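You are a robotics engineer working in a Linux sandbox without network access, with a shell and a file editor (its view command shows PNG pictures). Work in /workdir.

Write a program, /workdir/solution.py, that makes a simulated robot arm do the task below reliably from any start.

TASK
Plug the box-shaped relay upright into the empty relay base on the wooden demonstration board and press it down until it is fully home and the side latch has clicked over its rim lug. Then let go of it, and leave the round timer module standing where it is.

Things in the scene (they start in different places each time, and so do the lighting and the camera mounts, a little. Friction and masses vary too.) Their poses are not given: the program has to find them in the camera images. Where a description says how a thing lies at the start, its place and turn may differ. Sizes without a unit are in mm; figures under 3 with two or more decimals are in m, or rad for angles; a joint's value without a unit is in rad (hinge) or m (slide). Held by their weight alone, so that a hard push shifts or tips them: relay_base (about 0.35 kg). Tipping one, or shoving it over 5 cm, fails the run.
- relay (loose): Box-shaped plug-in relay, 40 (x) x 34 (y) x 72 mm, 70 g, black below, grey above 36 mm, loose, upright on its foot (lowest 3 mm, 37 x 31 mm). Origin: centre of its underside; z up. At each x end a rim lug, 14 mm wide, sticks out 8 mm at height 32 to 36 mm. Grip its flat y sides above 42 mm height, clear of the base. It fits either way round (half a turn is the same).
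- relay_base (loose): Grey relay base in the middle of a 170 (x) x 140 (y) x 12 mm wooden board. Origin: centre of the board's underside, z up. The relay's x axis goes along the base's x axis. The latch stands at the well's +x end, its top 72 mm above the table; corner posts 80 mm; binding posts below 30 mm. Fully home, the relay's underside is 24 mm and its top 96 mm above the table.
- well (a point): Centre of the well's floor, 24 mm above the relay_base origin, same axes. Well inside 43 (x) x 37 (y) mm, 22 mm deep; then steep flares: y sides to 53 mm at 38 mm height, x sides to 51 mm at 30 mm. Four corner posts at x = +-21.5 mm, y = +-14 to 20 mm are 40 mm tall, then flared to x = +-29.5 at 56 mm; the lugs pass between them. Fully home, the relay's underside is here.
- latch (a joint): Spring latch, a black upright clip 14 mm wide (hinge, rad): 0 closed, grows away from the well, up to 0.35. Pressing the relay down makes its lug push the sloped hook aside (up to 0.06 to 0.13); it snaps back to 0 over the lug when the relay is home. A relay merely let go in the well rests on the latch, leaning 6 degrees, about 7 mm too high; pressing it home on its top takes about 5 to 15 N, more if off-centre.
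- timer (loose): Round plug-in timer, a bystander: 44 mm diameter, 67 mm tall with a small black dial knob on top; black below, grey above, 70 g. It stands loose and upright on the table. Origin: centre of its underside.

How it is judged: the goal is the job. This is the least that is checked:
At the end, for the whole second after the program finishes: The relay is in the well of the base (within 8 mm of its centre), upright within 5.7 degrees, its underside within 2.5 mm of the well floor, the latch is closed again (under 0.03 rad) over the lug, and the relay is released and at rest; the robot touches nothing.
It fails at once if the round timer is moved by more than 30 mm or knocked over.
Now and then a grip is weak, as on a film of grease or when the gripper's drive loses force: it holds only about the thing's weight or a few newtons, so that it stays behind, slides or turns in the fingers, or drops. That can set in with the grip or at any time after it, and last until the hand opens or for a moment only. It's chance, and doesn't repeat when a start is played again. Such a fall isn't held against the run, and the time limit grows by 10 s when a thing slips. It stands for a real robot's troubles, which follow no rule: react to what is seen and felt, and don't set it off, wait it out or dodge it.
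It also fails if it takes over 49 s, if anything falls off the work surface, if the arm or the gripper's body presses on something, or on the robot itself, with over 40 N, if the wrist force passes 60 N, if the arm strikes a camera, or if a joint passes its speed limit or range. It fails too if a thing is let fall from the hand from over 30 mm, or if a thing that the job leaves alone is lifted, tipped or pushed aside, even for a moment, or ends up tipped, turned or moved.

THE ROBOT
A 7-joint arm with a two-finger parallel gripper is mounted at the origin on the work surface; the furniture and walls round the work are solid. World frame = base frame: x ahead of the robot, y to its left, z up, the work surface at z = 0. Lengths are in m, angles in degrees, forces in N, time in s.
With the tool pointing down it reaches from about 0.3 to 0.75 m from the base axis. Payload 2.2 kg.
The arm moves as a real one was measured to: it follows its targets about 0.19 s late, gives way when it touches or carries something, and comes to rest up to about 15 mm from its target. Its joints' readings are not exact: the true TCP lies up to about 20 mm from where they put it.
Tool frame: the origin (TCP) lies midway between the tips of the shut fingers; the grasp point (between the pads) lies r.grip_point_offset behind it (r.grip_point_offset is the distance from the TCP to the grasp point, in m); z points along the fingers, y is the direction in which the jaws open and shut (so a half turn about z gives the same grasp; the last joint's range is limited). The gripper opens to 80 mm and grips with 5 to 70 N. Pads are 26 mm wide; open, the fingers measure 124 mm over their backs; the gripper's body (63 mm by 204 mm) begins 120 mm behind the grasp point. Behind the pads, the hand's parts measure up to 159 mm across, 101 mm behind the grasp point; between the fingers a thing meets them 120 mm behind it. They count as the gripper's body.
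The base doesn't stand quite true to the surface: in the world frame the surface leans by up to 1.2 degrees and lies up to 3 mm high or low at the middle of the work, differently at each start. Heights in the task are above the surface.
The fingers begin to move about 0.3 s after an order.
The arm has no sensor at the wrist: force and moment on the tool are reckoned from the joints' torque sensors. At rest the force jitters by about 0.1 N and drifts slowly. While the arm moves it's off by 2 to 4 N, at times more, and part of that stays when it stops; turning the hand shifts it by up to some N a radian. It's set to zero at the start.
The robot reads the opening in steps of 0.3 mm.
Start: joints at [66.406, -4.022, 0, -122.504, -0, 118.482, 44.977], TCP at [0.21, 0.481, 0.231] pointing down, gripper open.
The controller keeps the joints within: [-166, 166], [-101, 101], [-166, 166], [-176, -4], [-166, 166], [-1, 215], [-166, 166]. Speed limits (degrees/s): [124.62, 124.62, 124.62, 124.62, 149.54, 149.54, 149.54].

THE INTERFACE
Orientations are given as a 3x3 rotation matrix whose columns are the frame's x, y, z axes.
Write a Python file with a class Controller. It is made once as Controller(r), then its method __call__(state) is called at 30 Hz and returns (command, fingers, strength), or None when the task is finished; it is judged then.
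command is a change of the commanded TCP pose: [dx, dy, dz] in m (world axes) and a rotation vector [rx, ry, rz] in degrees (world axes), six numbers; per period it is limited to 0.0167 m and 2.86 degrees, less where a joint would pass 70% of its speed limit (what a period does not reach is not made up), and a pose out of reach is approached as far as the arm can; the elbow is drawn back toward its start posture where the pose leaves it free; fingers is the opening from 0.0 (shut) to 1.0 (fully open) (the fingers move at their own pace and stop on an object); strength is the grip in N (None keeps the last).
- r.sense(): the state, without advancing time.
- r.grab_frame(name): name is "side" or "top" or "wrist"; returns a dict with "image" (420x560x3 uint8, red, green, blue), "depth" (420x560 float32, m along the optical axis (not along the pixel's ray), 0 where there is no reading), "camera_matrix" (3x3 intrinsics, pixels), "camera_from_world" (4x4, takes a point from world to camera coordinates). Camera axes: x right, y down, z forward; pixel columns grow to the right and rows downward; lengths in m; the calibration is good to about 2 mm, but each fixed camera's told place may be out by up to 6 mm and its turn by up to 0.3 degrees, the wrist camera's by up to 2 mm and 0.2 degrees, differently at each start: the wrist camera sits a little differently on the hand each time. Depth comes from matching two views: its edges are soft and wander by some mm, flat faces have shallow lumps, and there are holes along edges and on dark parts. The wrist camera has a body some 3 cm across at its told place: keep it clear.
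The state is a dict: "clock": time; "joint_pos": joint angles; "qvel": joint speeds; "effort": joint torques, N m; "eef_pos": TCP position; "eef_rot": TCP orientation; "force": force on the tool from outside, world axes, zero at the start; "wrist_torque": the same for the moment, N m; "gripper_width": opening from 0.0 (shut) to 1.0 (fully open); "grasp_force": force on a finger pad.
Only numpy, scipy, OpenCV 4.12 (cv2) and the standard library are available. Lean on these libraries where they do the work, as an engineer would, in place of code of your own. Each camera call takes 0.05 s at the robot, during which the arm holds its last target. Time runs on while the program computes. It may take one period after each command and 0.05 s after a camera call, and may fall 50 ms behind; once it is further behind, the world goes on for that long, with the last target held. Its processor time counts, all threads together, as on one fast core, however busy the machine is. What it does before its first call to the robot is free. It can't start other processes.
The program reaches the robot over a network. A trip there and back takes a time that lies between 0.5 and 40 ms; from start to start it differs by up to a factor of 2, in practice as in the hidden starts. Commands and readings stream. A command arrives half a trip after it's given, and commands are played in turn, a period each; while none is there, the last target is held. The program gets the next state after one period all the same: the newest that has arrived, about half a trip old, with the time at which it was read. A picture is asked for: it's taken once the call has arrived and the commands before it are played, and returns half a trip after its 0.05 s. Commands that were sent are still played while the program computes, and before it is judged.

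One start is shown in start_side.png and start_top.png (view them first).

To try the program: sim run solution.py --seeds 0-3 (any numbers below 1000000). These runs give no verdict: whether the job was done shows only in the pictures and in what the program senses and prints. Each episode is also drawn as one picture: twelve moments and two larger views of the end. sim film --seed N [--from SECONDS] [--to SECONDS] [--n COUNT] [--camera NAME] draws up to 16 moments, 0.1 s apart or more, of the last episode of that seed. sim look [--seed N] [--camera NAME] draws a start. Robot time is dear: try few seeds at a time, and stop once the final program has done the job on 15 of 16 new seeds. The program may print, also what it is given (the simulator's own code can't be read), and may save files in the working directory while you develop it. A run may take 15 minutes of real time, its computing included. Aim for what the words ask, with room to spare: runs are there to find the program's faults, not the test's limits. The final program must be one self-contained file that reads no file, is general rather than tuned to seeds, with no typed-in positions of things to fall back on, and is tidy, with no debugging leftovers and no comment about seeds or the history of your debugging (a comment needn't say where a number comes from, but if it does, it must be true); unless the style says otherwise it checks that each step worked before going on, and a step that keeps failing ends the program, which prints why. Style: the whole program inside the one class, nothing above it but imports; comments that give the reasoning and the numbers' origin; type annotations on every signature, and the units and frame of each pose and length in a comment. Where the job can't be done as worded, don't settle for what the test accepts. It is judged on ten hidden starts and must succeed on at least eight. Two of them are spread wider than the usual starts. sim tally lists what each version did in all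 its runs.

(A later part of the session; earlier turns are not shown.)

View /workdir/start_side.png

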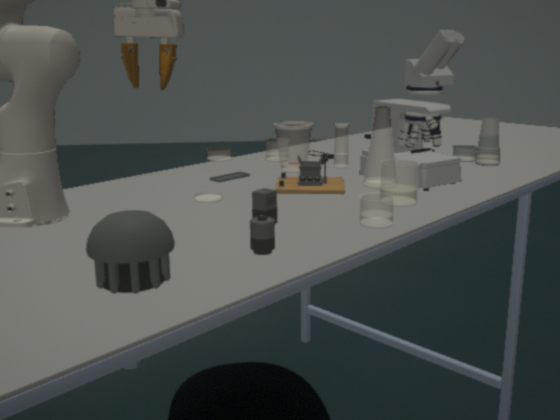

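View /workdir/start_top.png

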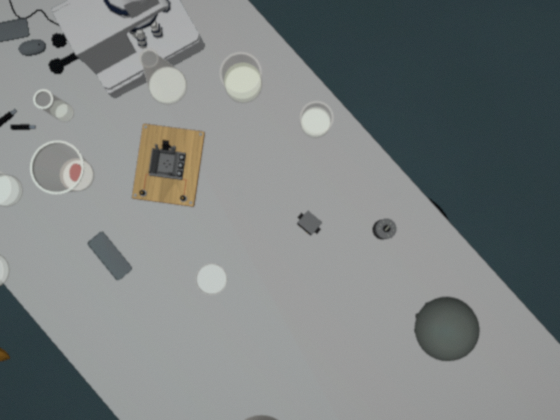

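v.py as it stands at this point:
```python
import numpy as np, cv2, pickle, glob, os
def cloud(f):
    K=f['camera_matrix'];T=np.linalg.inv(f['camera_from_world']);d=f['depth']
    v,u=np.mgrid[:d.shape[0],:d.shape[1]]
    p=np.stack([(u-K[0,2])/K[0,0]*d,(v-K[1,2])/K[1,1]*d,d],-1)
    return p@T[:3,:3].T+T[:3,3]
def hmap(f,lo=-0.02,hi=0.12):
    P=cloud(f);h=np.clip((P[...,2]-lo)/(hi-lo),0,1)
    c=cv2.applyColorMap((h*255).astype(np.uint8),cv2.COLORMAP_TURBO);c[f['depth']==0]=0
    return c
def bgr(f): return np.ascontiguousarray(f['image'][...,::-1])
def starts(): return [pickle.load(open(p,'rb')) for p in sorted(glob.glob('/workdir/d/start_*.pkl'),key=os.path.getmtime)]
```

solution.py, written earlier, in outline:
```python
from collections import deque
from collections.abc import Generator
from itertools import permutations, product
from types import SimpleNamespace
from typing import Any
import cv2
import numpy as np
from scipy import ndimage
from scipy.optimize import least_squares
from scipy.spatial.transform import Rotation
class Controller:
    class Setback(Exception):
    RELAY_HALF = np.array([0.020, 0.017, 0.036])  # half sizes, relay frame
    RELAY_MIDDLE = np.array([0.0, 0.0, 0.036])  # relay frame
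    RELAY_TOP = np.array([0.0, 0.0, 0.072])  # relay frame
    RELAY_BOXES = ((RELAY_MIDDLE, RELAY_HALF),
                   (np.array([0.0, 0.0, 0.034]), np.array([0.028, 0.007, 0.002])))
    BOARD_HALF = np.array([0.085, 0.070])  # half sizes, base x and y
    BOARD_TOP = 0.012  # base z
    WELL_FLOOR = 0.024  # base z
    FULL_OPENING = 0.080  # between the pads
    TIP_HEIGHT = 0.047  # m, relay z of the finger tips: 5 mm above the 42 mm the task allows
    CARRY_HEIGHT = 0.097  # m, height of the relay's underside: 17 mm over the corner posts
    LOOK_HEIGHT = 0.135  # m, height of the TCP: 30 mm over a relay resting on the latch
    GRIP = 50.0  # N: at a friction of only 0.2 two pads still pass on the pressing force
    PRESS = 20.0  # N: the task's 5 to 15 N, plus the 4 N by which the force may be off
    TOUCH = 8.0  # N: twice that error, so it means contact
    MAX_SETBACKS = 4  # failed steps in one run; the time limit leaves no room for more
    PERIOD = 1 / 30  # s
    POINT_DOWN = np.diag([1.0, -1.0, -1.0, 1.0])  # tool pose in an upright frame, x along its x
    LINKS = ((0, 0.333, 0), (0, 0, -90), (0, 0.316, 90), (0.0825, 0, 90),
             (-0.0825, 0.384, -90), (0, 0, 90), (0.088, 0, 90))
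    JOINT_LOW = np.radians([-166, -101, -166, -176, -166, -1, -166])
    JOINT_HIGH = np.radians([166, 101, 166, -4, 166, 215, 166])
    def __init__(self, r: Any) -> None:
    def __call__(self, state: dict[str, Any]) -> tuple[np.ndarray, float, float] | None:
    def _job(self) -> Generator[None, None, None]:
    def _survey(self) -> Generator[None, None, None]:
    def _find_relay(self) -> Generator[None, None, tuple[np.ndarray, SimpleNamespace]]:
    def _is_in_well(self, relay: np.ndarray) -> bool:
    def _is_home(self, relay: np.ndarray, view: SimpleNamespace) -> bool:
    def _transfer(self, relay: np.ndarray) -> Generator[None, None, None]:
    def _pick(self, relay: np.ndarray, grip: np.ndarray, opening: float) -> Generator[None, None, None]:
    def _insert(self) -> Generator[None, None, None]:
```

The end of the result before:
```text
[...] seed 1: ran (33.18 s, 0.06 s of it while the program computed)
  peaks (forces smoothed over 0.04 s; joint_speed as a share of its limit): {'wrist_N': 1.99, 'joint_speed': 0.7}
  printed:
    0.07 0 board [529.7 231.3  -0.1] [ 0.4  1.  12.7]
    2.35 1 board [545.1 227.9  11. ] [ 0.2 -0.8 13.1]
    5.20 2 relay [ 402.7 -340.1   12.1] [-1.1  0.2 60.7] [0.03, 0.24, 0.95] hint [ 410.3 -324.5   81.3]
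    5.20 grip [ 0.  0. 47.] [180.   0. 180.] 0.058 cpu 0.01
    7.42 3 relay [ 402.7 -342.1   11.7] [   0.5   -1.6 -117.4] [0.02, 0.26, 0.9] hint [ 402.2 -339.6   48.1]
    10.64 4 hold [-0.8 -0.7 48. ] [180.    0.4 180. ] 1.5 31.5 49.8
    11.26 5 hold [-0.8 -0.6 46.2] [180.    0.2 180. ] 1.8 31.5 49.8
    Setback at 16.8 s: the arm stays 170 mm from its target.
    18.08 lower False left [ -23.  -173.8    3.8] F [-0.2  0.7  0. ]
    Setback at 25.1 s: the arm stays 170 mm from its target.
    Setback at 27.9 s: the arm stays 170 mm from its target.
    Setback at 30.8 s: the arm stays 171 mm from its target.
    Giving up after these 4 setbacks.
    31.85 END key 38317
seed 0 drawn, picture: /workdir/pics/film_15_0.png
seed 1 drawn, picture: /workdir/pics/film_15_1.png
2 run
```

```bash
cd /workdir; cat > o.py <<'E'
from v import *
import sys, importlib
from types import SimpleNamespace as NS
from solution import Controller
from itertools import product
from scipy.spatial.transform import Rotation
np.set_printoptions(precision=1,suppress=True,linewidth=170)
def F(T): return f"{T[:3,3]*1000} {Rotation.from_matrix(T[:3,:3]).as_euler('xyz',degrees=True)}"
def load(key): return pickle.load(open(f'/workdir/d/run_{key}.pkl','rb'))
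def ctl(D,i):
    log,fr,ex=D;f=fr[i]
    r=NS(sense=lambda:fr[1]['st'],grab_frame=lambda n:fr[1],grip_point_offset=.0189);c=Controller(r);r.grab_frame=lambda n:f
    c.__dict__.update(ex);c.state=f['st']
    for k in('base','held','held_width','last_seen','target'):setattr(c,k,f[k])
    return c,f,c._view(f['cam'])
def proj(f,P,s):
    q=(P@f['camera_from_world'][:3,:3].T+f['camera_from_world'][:3,3])@f['camera_matrix'].T
    return np.rint((q[:,:2]/q[:,2:]+.5)*s-.5).astype(int)
def box(im,f,T,cen,half,s,col):
    C=np.array(list(product((-1,1),repeat=3)));p=proj(f,(cen+C*half)@T[:3,:3].T+T[:3,3],s)
    for i in range(8):
        for j in range(i):
            if (C[i]!=C[j]).sum()==1: cv2.line(im,tuple(p[i]),tuple(p[j]),col,1)
def draw(D,i,s=2):
    c,f,v=ctl(D,i);im=cv2.resize(bgr(f),None,fx=s,fy=s,interpolation=cv2.INTER_CUBIC);h=hmap(f,0,.2);h[~v.smooth]//=3
    h=cv2.resize(h,None,fx=s,fy=s,interpolation=cv2.INTER_NEAREST);T=None
    try:
        b=c._board_pose(v,c.base);box(im,f,b,np.array([0,0,.012]),np.array([.085,.07,0]),s,(0,255,0));box(im,f,b,np.array([0,0,.024]),np.array([.0215,.0185,0]),s,(0,255,0))
    except c.Setback as e: pass
    try:
        if c.held is not None: c._measure_hold(v);T=v.tool@c.held
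        else:
            m=c._new_thing(v,c.last_seen);T=None if m is None else c._relay_pose(v,m)
    except c.Setback as e: print(e)
    if T is not None:
        for ce,ha in c.RELAY_BOXES: box(im,f,T,ce,ha,s,(0,0,255));box(h,f,T,ce,ha,s,(255,255,255))
    return im,h
if __name__=='__main__':
    D=load(sys.argv[1]);cv2.imwrite('a.png',np.hstack([np.vstack([x[80:720,260:860] for x in draw(D,int(i))]) for i in sys.argv[2:]]))
E
python3 o.py 31697 1 6 7; python3 -c "
from o import *
log=load(31697)[0]
for l in log[::3]:
    if 6.6<l['clock']<20: print(round(l['clock'],2),l['eef_pos']*1000,(l['eef_pos']-l['target'][:3,3])*1000,l['trim'][:3]*1000,Rotation.from_matrix(l['eef_rot']@l['target'][:3,:3].T).as_rotvec(degrees=True),l['force'],round(l['gripper_width']*80,1),round(l['grasp_force']))
"
```

View /workdir/a.png

```text
6.65 [ 577.  -263.1  105.2] [ 2.9 -0.9 -2.3] [ 0.5 -2.2  5.1] [ 0.3 -0.1 -0.5] [ 3.  -8.2 -0.7] 57.9 0
6.85 [ 576.4 -263.8  105.2] [ 2.1 -1.8  1. ] [-0.2 -1.8  5.8] [0.1 0.1 0.3] [ 2.5 -7.4 -1.5] 57.9 0
6.95 [ 576.5 -263.9  105.6] [ 1.7 -2.4  7.5] [-0.9 -1.3  6.3] [0.2 0.1 1.3] [ 2.1 -7.4 -0.8] 57.9 0
7.05 [ 576.4 -263.8  105.5] [ 1.4 -2.5 10.7] [-1.6 -0.7  6.2] [0.3 0.2 1.5] [ 2.  -8.1 -1. ] 57.9 0
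7.15 [ 576.1 -263.1  104.2] [ 1.  -1.7 11. ] [-2.1 -0.2  5.3] [0.2 0.2 1. ] [ 1.8 -8.2  0.4] 57.9 0
7.25 [ 575.4 -261.8  101.6] [ 0.2 -0.4 12.4] [-2.4 -0.   3.8] [0.1 0.2 0.4] [ 3.4 -8.5 -1.7] 57.9 0
7.35 [ 574.6 -260.5   98.8] [-0.7  1.  15.3] [-2.4 -0.2  2.2] [0.1 0.2 0.2] [  3.3 -10.   -0.8] 57.9 0
7.45 [ 573.8 -259.6   95.6] [-1.7  1.9 18.8] [-2.1 -0.6  0.6] [0.1 0.1 0. ] [  3.8 -11.   -1.5] 57.9 0
7.55 [ 573.  -259.3   91. ] [-2.7  2.3 20.8] [-1.5 -1.2 -1.1] [ 0.1 -0.  -0.1] [ 4.1 -8.4 -0.1] 57.9 0
7.65 [ 572.5 -259.5   84.4] [-3.4  2.2 19.9] [-0.6 -1.8 -2.8] [ 0.1 -0.1 -0.1] [ 4.1 -8.8 -0.2] 57.9 0
7.75 [ 572.3 -259.9   76.3] [-3.7  1.8 15.9] [ 0.4 -2.4 -4.1] [ 0.  -0.1 -0.1] [ 3.7 -8.5 -0.8] 57.9 0
7.85 [ 572.6 -260.4   67.7] [-3.5  1.2  8.9] [ 1.4 -2.8 -4.7] [-0.  -0.1 -0.1] [ 3.9 -9.2  0.4] 57.9 0
7.95 [ 572.7 -260.8   60. ] [-3.3  0.9  1.1] [ 2.3 -3.1 -4.4] [-0.   0.  -0.1] [ 2.5 -9.4 -0.5] 57.9 0
8.05 [ 572.7 -260.8   54.5] [-3.4  0.9 -4.4] [ 3.3 -3.3 -3.1] [-0.   0.1 -0.1] [ 3.6 -8.7 -0.1] 57.9 0
8.15 [ 572.7 -260.7   52.2] [-3.4  1.  -6.7] [ 4.3 -3.6 -1.1] [-0.   0.1 -0. ] [ 3.4 -8.7  0. ] 57.9 0
8.25 [ 573.3 -260.7   52.5] [-2.8  1.  -6.4] [ 5.3 -3.9  0.8] [-0.   0.1  0. ] [ 2.3 -9.3  0.5] 57.9 0
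8.35 [ 575.  -261.3   53.8] [-1.1  0.4 -5. ] [ 5.8 -4.1  2.5] [-0.1 -0.1  0. ] [  2.  -10.    0.8] 57.9 0
8.45 [ 577.  -262.1   55.5] [ 1.  -0.4 -3.3] [ 5.7 -4.   3.7] [-0.2 -0.3  0. ] [ 1.6 -9.1  0.5] 57.9 0
8.55 [ 578.8 -262.8   57. ] [ 2.7 -1.2 -1.8] [ 5.1 -3.8  4.3] [-0.3 -0.5  0. ] [ 2.2 -8.6 -0.2] 57.9 0
8.65 [ 580.  -263.4   58. ] [ 3.9 -1.7 -0.8] [ 4.  -3.3  4.7] [-0.3 -0.6  0. ] [ 1.9 -9.5 -0.4] 57.9 0
8.75 [ 580.6 -263.8   58.6] [ 4.6 -2.1 -0.3] [ 2.7 -2.7  4.8] [-0.3 -0.7  0. ] [ 2.1 -9.1 -0.8] 57.9 0
8.85 [ 580.7 -263.8   58.6] [ 4.6 -2.2 -0.2] [ 1.3 -2.1  4.9] [-0.3 -0.7  0. ] [ 2.  -9.1 -0.7] 57.9 0
8.95 [ 580.5 -263.8   58.5] [ 4.4 -2.1 -0.4] [-0.1 -1.4  5. ] [-0.3 -0.7  0. ] [ 1.7 -9.5 -0.6] 57.9 0
9.05 [ 579.7 -263.4   58.1] [ 3.7 -1.7 -0.7] [-1.3 -0.9  5.2] [-0.2 -0.5  0. ] [  1.3 -10.3  -0.9] 57.9 0
9.15 [ 578.7 -262.9   57.7] [ 2.7 -1.2 -1.1] [-2.2 -0.5  5.5] [-0.2 -0.3 -0. ] [  1.9 -10.   -0.4] 57.9 0
9.25 [ 577.7 -262.5   57.3] [ 1.7 -0.8 -1.6] [-2.8 -0.2  5.9] [-0.1 -0.1 -0. ] [  1.9 -10.3   0.4] 57.9 0
9.35 [ 577.  -262.1   57. ] [ 0.9 -0.4 -1.9] [-3.1 -0.   6.4] [ 0.  0. -0.] [ 3.  -9.9  0.4] 57.9 0
9.45 [ 576.4 -261.9   56.8] [ 0.4 -0.2 -2.1] [-3.3  0.   7. ] [ 0.   0.1 -0. ] [  2.4 -10.   -0.1] 57.4 0
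9.55 [ 576.2 -261.7   56.8] [ 0.1 -0.  -2. ] [-3.3  0.1  7.6] [ 0.1  0.2 -0. ] [  2.8 -10.3  -0.4] 49.6 0
9.65 [ 576.1 -261.7   57.2] [ 0.1 -0.  -1.6] [-3.3  0.1  8.2] [ 0.1  0.2 -0. ] [  2.4 -10.8  -0.2] 40.0 0
9.75 [ 576.2 -261.7   57.8] [ 0.1 -0.1 -1. ] [-3.4  0.1  8.5] [ 0.1  0.1 -0. ] [  2.6 -11.4  -1.1] 31.5 50
9.85 [ 576.3 -261.8   58.1] [ 0.2 -0.1 -0.7] [-3.4  0.1  8.8] [ 0.1  0.1 -0. ] [  2.9 -11.2  -0.6] 31.5 50
10.04 [ 576.4 -261.8   58.5] [ 0.3 -0.1 -2.2] [-3.5  0.1  8.9] [ 0.1  0.1 -0. ] [  2.1 -11.4  -0.6] 31.5 50
10.14 [ 576.5 -261.8   58.8] [ 0.4 -0.1 -9.1] [-3.6  0.2  9.1] [ 0.   0.1 -0. ] [  2.5 -10.9  -0.4] 31.5 50
10.24 [ 576.5 -261.9   59.4] [  0.5  -0.2 -15.6] [-3.8  0.2  9.5] [0.  0.1 0. ] [  2.7 -11.   -0.9] 31.5 50
10.34 [ 576.3 -261.7   62.3] [  0.2  -0.  -14.5] [-3.9  0.3 10.4] [0.  0.1 0. ] [  2.3 -11.   -1.3] 31.5 50
10.44 [ 576.2 -261.6   68.4] [ 0.1  0.1 -8.5] [-3.9  0.2 11.5] [0.1 0.1 0. ] [ 2.4 -9.  -2. ] 31.5 50
10.54 [ 576.4 -261.5   75.1] [ 0.4  0.2 -2.2] [-4.   0.2 11.9] [ 0.  -0.1  0. ] [ 1.8 -9.2 -1.5] 31.5 50
10.74 [ 576.5 -261.6   81.8] [ 0.4  0.1 -2.3] [-4.1  0.1 10.6] [ 0.  -0.2  0. ] [ 2.9 -9.4 -0.5] 31.5 50
10.84 [ 576.2 -261.6   81.9] [  0.2   0.1 -14.6] [-4.2  0.1  9.4] [ 0.  -0.1  0. ] [ 2.7 -9.3 -0.3] 31.5 50
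10.94 [ 575.5 -261.3   82.7] [ -0.5   0.3 -29.3] [-4.1  0.   9.1] [ 0. -0.  0.] [ 2.5 -9.1 -2.2] 31.5 50
11.04 [ 575.2 -261.2   87.9] [ -0.9   0.5 -40.1] [-4.1  0.   9.1] [0.1 0.1 0. ] [ 2.7 -9.9 -2.9] 31.5 50
11.14 [ 575.8 -261.3   99.2] [ -0.3   0.4 -42.6] [-4.1  0.   9.1] [0.1 0.2 0. ] [ 0.9 -9.9 -2.5] 31.5 50
11.24 [ 576.7 -261.5  115.2] [  0.7   0.2 -35.5] [-4.1  0.   9.1] [0.1 0.1 0.1] [  1.1 -10.4  -3.1] 31.5 50
11.34 [ 577.3 -261.5  132.5] [  1.1  -0.3 -20.1] [-4.1  0.   9.1] [ 0.1  0.  -0. ] [ 0.9 -8.5 -2.5] 31.5 50
11.44 [ 577.3 -261.4  147.1] [-1.2 -6.2 -5.5] [-4.5 -0.   9.3] [ 0.1 -0.1 -1.1] [ 2.5 -9.6 -1.7] 31.5 50
11.54 [ 576.9 -260.9  155.7] [ -5.8 -18.2   2.9] [-4.7 -0.   8.3] [ 0.1 -0.3 -3.2] [ 3.  -9.1 -0.7] 31.5 50
11.64 [ 577.1 -258.2  157.9] [-10.9 -33.3   5. ] [-4.7  0.1  7.8] [ 0.1 -0.2 -5.9] [  1.5 -10.   -0.3] 31.5 50
11.74 [ 579.7 -250.5  157.6] [-13.7 -47.3   4.5] [-4.7  0.1  7.8] [ 0.1 -0.1 -8.7] [  2.8 -12.2  -1.1] 31.5 50
11.84 [ 584.9 -236.7  157.3] [-13.  -58.2   4. ] [-4.7  0.1  7.8] [  0.2  -0.  -11. ] [  2.6 -12.   -2. ] 31.5 50
11.94 [ 591.9 -216.9  156.9] [ -9.1 -65.    3.2] [-4.7  0.1  7.8] [  0.2   0.  -12.5] [  3.5 -10.2  -1.4] 31.5 50
12.04 [ 599.1 -192.5  155.8] [ -3.2 -67.9   1.9] [-4.7  0.1  7.8] [  0.3   0.1 -13.4] [ 2.6 -9.5 -1.7] 31.5 50
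12.14 [ 604.8 -165.2  154.4] [  3.1 -67.4   0.3] [-4.7  0.1  7.8] [  0.4   0.3 -13.7] [ 4.2 -9.9 -1.9] 31.5 50
12.24 [ 608.1 -136.7  153.7] [  8.7 -63.9  -0.7] [-4.7  0.1  7.8] [  0.5   0.5 -13.4] [ 3.2 -7.6  0.1] 31.5 50
12.34 [ 608.9 -108.3  153.8] [ 12.8 -57.8  -0.8] [-4.7  0.1  7.8] [  0.6   0.7 -12.7] [ 3.5 -7.1  0.2] 31.5 50
12.44 [607.3 -81.3 154.5] [ 14.8 -48.9  -0.2] [-4.7  0.1  7.8] [  0.7   0.9 -11.3] [ 5.3 -5.7 -2. ] 31.5 50
12.54 [603.8 -56.9 155.4] [ 14.3 -37.2   0.5] [-4.7  0.1  7.8] [ 0.7  1.1 -9.5] [ 4.3 -6.6 -1. ] 31.5 50
12.64 [599.1 -36.1 156.2] [ 11.3 -22.7   1.3] [-4.7  0.1  7.8] [ 0.7  1.3 -7.1] [ 4.  -5.5 -1.3] 31.5 50
12.74 [594.3 -20.4 157. ] [ 6.5 -7.5  2. ] [-4.7  0.1  7.8] [ 0.6  1.4 -4.5] [ 4.6 -4.4 -0.9] 31.5 50
12.84 [590.2 -10.9 157.6] [2.4 2.  2.6] [-5.  -1.1  7.2] [ 0.5  1.6 -2.8] [ 5.  -5.4 -1.1] 31.5 50
12.94 [587.6  -7.6 158. ] [-0.1  5.3  3.1] [-5.1 -2.9  6.4] [ 0.5  1.6 -2. ] [ 4.8 -6.9 -1. ] 31.5 50
13.04 [586.5  -8.2 158. ] [-1.2  4.7  3. ] [-4.8 -4.4  5.4] [ 0.4  1.5 -1.5] [ 5.6 -6.9 -0.8] 31.5 50
13.14 [586.5 -10.4 157.1] [-1.2  2.5  2.2] [-4.4 -5.4  4.7] [ 0.4  1.2 -0.9] [ 5.  -6.2 -0.6] 31.5 50
13.24 [586.7 -12.9 155.8] [-1.1 -0.   0.9] [-4.1 -5.7  4.3] [ 0.3  0.8 -0.5] [ 3.8 -6.1 -1.1] 31.5 50
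13.43 [586.8 -16.1 153.7] [-0.7 -2.6  1.6] [-3.8 -5.   4.4] [0.3 0.1 0.3] [ 1.8 -5.2 -0.6] 31.5 50
13.53 [586.6 -16.2 153.3] [-0.6 -1.6  6. ] [-3.5 -4.   4.8] [ 0.5 -0.   0.7] [ 1.7 -4.5 -0.4] 31.5 50
13.63 [586.6 -16.1 152.5] [-0.4 -1.2  6.7] [-3.2 -3.2  4.8] [ 0.4 -0.2  0.9] [ 2.5 -6.3 -0.6] 31.5 50
13.73 [586.2 -16.1 150.3] [-0.9 -1.2  4.4] [-2.9 -2.5  4.6] [ 0.2 -0.3  1.1] [ 4.3 -5.8 -1. ] 31.5 50
13.83 [585.  -15.8 148. ] [-2.1 -1.   2.1] [-2.3 -2.1  4.3] [ 0.1 -0.3  1.2] [ 4.  -5.6 -0.9] 31.5 50
13.93 [584.3 -15.3 147. ] [-2.8 -0.5  1.1] [-1.6 -1.9  3.9] [ 0.  -0.2  1.3] [ 3.3 -4.9 -0.3] 31.5 50
14.03 [584.2 -15.  146.9] [-2.8 -0.2  1. ] [-0.7 -1.8  3.6] [-0.  -0.2  1.3] [ 3.2 -4.3 -0.2] 31.5 50
14.13 [584.2 -15.  146.8] [-2.9 -0.1  1. ] [ 0.2 -1.8  3.3] [-0.1 -0.2  1.1] [ 3.1 -4.4 -0.2] 31.5 50
14.23 [584.2 -15.  146.8] [-2.9 -0.2  0.9] [ 1.  -1.7  3. ] [-0.1 -0.2  0.8] [ 2.8 -4.6  0.3] 31.5 50
14.33 [584.2 -15.1 146.7] [-2.9 -0.2  0.9] [ 1.9 -1.7  2.8] [-0.1 -0.2  0.5] [ 2.9 -5.  -0. ] 31.5 50
14.43 [584.2 -15.2 146.7] [-2.9 -0.3  0.8] [ 2.8 -1.6  2.5] [-0.2 -0.2  0.2] [ 3.3 -5.5 -0.1] 31.5 50
14.53 [584.1 -15.3 146.7] [-2.9 -0.5  0.8] [ 3.6 -1.4  2.3] [-0.2 -0.2 -0. ] [ 3.2 -5.5  0.2] 31.5 50
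14.63 [584.1 -15.5 146.6] [-2.9 -0.7  0.8] [ 4.5 -1.3  2. ] [-0.2 -0.2 -0.2] [ 3.2 -5.8 -0.4] 31.5 50
14.73 [584.1 -15.7 146.5] [-3.  -0.9  0.7] [ 5.4 -1.   1.8] [-0.3 -0.1 -0.2] [ 3.2 -5.5 -0.6] 31.5 50
14.83 [584.1 -15.8 146.3] [-3.  -1.   1.4] [ 6.3 -0.7  1.7] [-0.3 -0.1 -0.2] [ 3.3 -5.7 -0.5] 31.5 50
14.93 [584.5 -15.9 146. ] [-2.7 -1.1  4.1] [ 7.1 -0.4  1.7] [-0.3 -0.1 -0.2] [ 3.6 -5.6 -0.8] 31.5 50
15.03 [585.2 -15.9 145.5] [-2.1 -1.1  6.7] [ 7.8 -0.1  1.8] [-0.3 -0.1 -0.2] [ 3.3 -5.7 -0.4] 31.5 50
15.13 [585.6 -15.9 144. ] [-1.8 -1.   8.1] [8.2 0.2 1.8] [-0.3  0.  -0.2] [ 2.1 -5.8  0.1] 31.5 50
15.23 [586.1 -15.8 141.4] [-1.4 -0.9  8.6] [8.6 0.5 1.8] [-0.3  0.1 -0.2] [ 3.3 -6.2  0.5] 31.5 50
15.33 [586.7 -15.7 138.2] [-0.9 -0.9  8.4] [8.9 0.8 1.8] [-0.3  0.2 -0.2] [ 3.5 -6.2 -0. ] 31.5 50
15.43 [587.3 -15.7 134.9] [-0.3 -0.8  8. ] [9.  1.  1.8] [-0.3  0.2 -0.2] [ 3.5 -6.8 -1.3] 31.5 50
15.53 [588.  -15.7 131.7] [ 0.3 -0.8  7.9] [8.9 1.3 1.8] [-0.3  0.2 -0.2] [ 2.8 -6.8 -1.3] 31.5 50
15.63 [588.9 -15.6 128.8] [ 1.1 -0.8  8. ] [8.5 1.5 1.8] [-0.3  0.1 -0.2] [ 5.  -6.2 -1.1] 31.5 50
15.73 [589.7 -15.6 126.1] [ 1.8 -0.8  8.2] [8.  1.7 1.8] [-0.3  0.1 -0.2] [ 6.2 -5.4 -0.8] 31.5 50
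15.83 [590.5 -15.6 123.4] [ 2.5 -0.8  8.6] [7.3 2.  1.7] [-0.2  0.1 -0.2] [ 3.3 -5.3 -0.1] 31.5 50
15.93 [589.8 -15.4 121.1] [ 1.7 -0.5  9.2] [6.6 2.2 1.7] [-0.2  0.3 -0.2] [ 2.3 -3.1  0.1] 31.5 50
16.03 [589.7 -15.1 119.3] [ 1.5 -0.2 10.4] [6.  2.3 1.7] [-0.2  0.3 -0.1] [ 3.5 -3.9 -0.2] 31.5 50
16.13 [589.7 -15.  116.2] [ 1.4 -0.2 10.4] [5.5 2.3 1.7] [-0.2  0.3 -0.1] [ 2.4 -3.9 -0.5] 31.5 50
16.23 [589.6 -15.1 112.5] [ 1.2 -0.2  9.6] [5.  2.4 1.7] [-0.2  0.2 -0.1] [ 3.  -4.4  0.7] 31.5 50
16.33 [589.5 -15.2 108.9] [ 1.  -0.3  9. ] [4.6 2.5 1.7] [-0.2  0.2 -0.2] [ 1.6 -4.7  1. ] 31.5 50
16.43 [589.4 -15.3 105.7] [ 0.9 -0.4  8.8] [4.2 2.6 1.6] [-0.2  0.  -0.2] [ 2.6 -5.2 -0.2] 31.5 50
16.53 [589.3 -15.3 102.7] [ 0.7 -0.4  8.8] [3.9 2.7 1.6] [-0.1 -0.1 -0.3] [ 4.2 -5.1 -0.8] 31.5 50
16.63 [589.3 -15.3  99.9] [ 0.6 -0.4  9. ] [3.6 2.8 1.6] [-0.1 -0.1 -0.3] [ 3.4 -4.1 -1. ] 31.5 50
16.73 [589.3 -15.2  97.1] [ 0.5 -0.3  9.2] [3.4 2.9 1.6] [-0.1 -0.2 -0.3] [ 3.4 -4.4 -0.9] 31.5 50
16.83 [589.  -15.   94.5] [ 0.2 -0.1  9.7] [3.2 3.  1.6] [-0.  -0.2 -0.3] [ 2.4 -4.6  1.7] 31.5 50
16.93 [588.5 -14.7  93.9] [-0.4  0.2 12. ] [3.2 3.  1.6] [ 0.  -0.1 -0.2] [ 2.8 -5.8  2.8] 31.5 50
17.03 [588.3 -14.7  93.5] [-0.7  0.2 14.6] [3.3 2.9 1.6] [ 0.  -0.1 -0.1] [ 2.8 -5.6  3.8] 31.5 50
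17.13 [587.9 -14.6  92.4] [-1.2  0.3 16.5] [3.4 2.8 1.6] [ 0.  -0.1 -0.1] [ 2.2 -5.4  5.3] 31.5 50
17.23 [587.5 -14.5  91.2] [-1.7  0.4 18.3] [3.7 2.7 1.6] [ 0.  -0.1 -0. ] [ 1.1 -5.4  6.4] 31.5 50
17.33 [587.2 -14.4  90.3] [-2.1  0.5 20.4] [4.2 2.6 1.6] [ 0.  -0.1  0. ] [ 0.5 -5.8  7.9] 31.5 50
17.43 [587.5 -14.4  86.5] [-1.9  0.6 19.6] [4.6 2.4 1.7] [ 0.  -0.1  0.1] [ 3.2 -7.  -0.6] 31.5 50
17.53 [588.8 -14.9  82.8] [-0.7  0.1 18.9] [4.8 2.3 1.7] [ 0.1 -0.2  0.1] [-0.1 -8.2  9.8] 31.5 50
17.63 [589.4 -15.   82.7] [-0.2 -0.1 21.8] [4.7 2.4 1.7] [ 0.1 -0.3  0.1] [-1.1 -7.5  8.6] 31.5 50
17.73 [589.4 -15.   82.7] [-0.2 -0.1 24.8] [4.6 2.4 1.7] [ 0.  -0.3  0.1] [-1.2 -7.3  7.6] 31.5 50
17.83 [589.4 -15.   82.7] [-0.3 -0.1 27.8] [4.4 2.4 1.7] [ 0.  -0.3  0.1] [-1.7 -7.1  9.6] 31.5 50
17.93 [589.4 -15.   82.6] [-0.5 -0.  30.7] [4.3 2.4 1.7] [ 0.  -0.3  0.1] [-1.9 -7.1 11.3] 31.5 50
18.03 [589.4 -15.   82.6] [-0.6 -0.  33.7] [4.1 2.5 1.6] [ 0.  -0.3  0.1] [-2.2 -7.2 13.2] 31.5 50
18.13 [589.3 -15.   82.6] [-0.7 -0.  36.7] [4.  2.5 1.6] [-0.  -0.3  0.1] [-2.6 -7.1 14.9] 31.5 50
18.23 [589.3 -15.   82.5] [-0.8 -0.  39.6] [3.9 2.5 1.6] [-0.  -0.3  0.1] [-3.1 -7.3 16.6] 31.5 50
18.33 [589.3 -15.   82.5] [-0.9 -0.  42.6] [3.8 2.5 1.6] [-0.  -0.3  0.1] [-3.4 -7.4 18.2] 31.5 50
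18.43 [589.3 -15.   82.4] [-0.4 -0.  26.1] [3.7 2.5 1.6] [-0.  -0.3  0. ] [-4.  -7.4 20.2] 31.5 50
18.53 [589.3 -15.   82.4] [ 0.4 -0.1 -0. ] [3.6 2.6 1.6] [-0.  -0.3  0. ] [-4.3 -7.4 21. ] 31.5 50
18.63 [589.8 -15.   82.8] [ 0.9 -0.1  0.4] [3.6 2.6 1.6] [-0.  -0.4  0. ] [-0.5 -7.   5.5] 31.5 50
18.73 [590.1 -15.1  83. ] [ 1.2 -0.2  0.6] [3.6 2.6 1.6] [-0.  -0.4  0. ] [ 1.6 -6.7 -2.7] 31.5 50
18.83 [590.2 -15.1  83. ] [ 1.2 -0.2  0.6] [3.3 2.6 1.6] [-0.  -0.4  0. ] [ 1.6 -6.7 -2.9] 31.5 50
18.93 [590.2 -15.1  83. ] [ 1.2 -0.2  0.6] [3.  2.7 1.4] [-0.  -0.4  0. ] [ 1.8 -6.9 -2.9] 31.5 50
19.03 [590.1 -15.1  83. ] [ 1.2 -0.2  0.6] [2.6 2.7 1.3] [-0.  -0.4  0. ] [ 2.  -6.9 -3.1] 31.5 50
19.13 [590.1 -15.1  83. ] [ 1.2 -0.2  0.6] [2.2 2.8 1.1] [-0.  -0.4 -0. ] [ 2.3 -6.8 -3. ] 31.5 50
19.23 [590.3 -15.2  83.2] [ 1.4 -0.2  0.8] [1.9 2.8 0.9] [-0.  -0.3 -0. ] [ 0.7 -6.2 -0. ] 32.6 17
19.33 [590.  -15.2  83.3] [ 1.1 -0.2  0.9] [1.5 2.9 0.6] [-0.  -0.2 -0. ] [ 1.8 -6.8 -3.2] 40.0 0
19.43 [589.4 -15.3  82.6] [ 0.4 -0.4  0.2] [1.3 3.  0.5] [-0. -0. -0.] [ 2.5 -6.5 -3.2] 49.6 0
19.53 [588.9 -15.4  81.9] [ 0.1 -0.4 -4.6] [1.3 3.1 0.5] [-0.   0.1 -0.1] [ 3.6 -6.  -2.3] 53.5 0
19.63 [588.6 -15.3  81.6] [  0.   -0.4 -15.1] [1.3 3.2 0.9] [-0.   0.1 -0.1] [ 4.1 -5.3 -1.9] 54.0 0
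19.73 [588.7 -15.2  82.2] [  0.4  -0.3 -27.7] [1.4 3.3 1.8] [-0.   0.2 -0. ] [ 3.8 -5.2 -1.5] 54.0 0
19.83 [589.9 -15.2  85.4] [  2.   -0.3 -37.8] [1.4 3.4 2.4] [-0.   0.3 -0. ] [ 3.7 -5.5 -2.7] 54.0 0
19.93 [591.8 -15.3  93.3] [  4.1  -0.4 -40. ] [1.4 3.4 2.4] [-0.   0.4 -0.1] [ 3.7 -5.2 -1.8] 54.0 0
```

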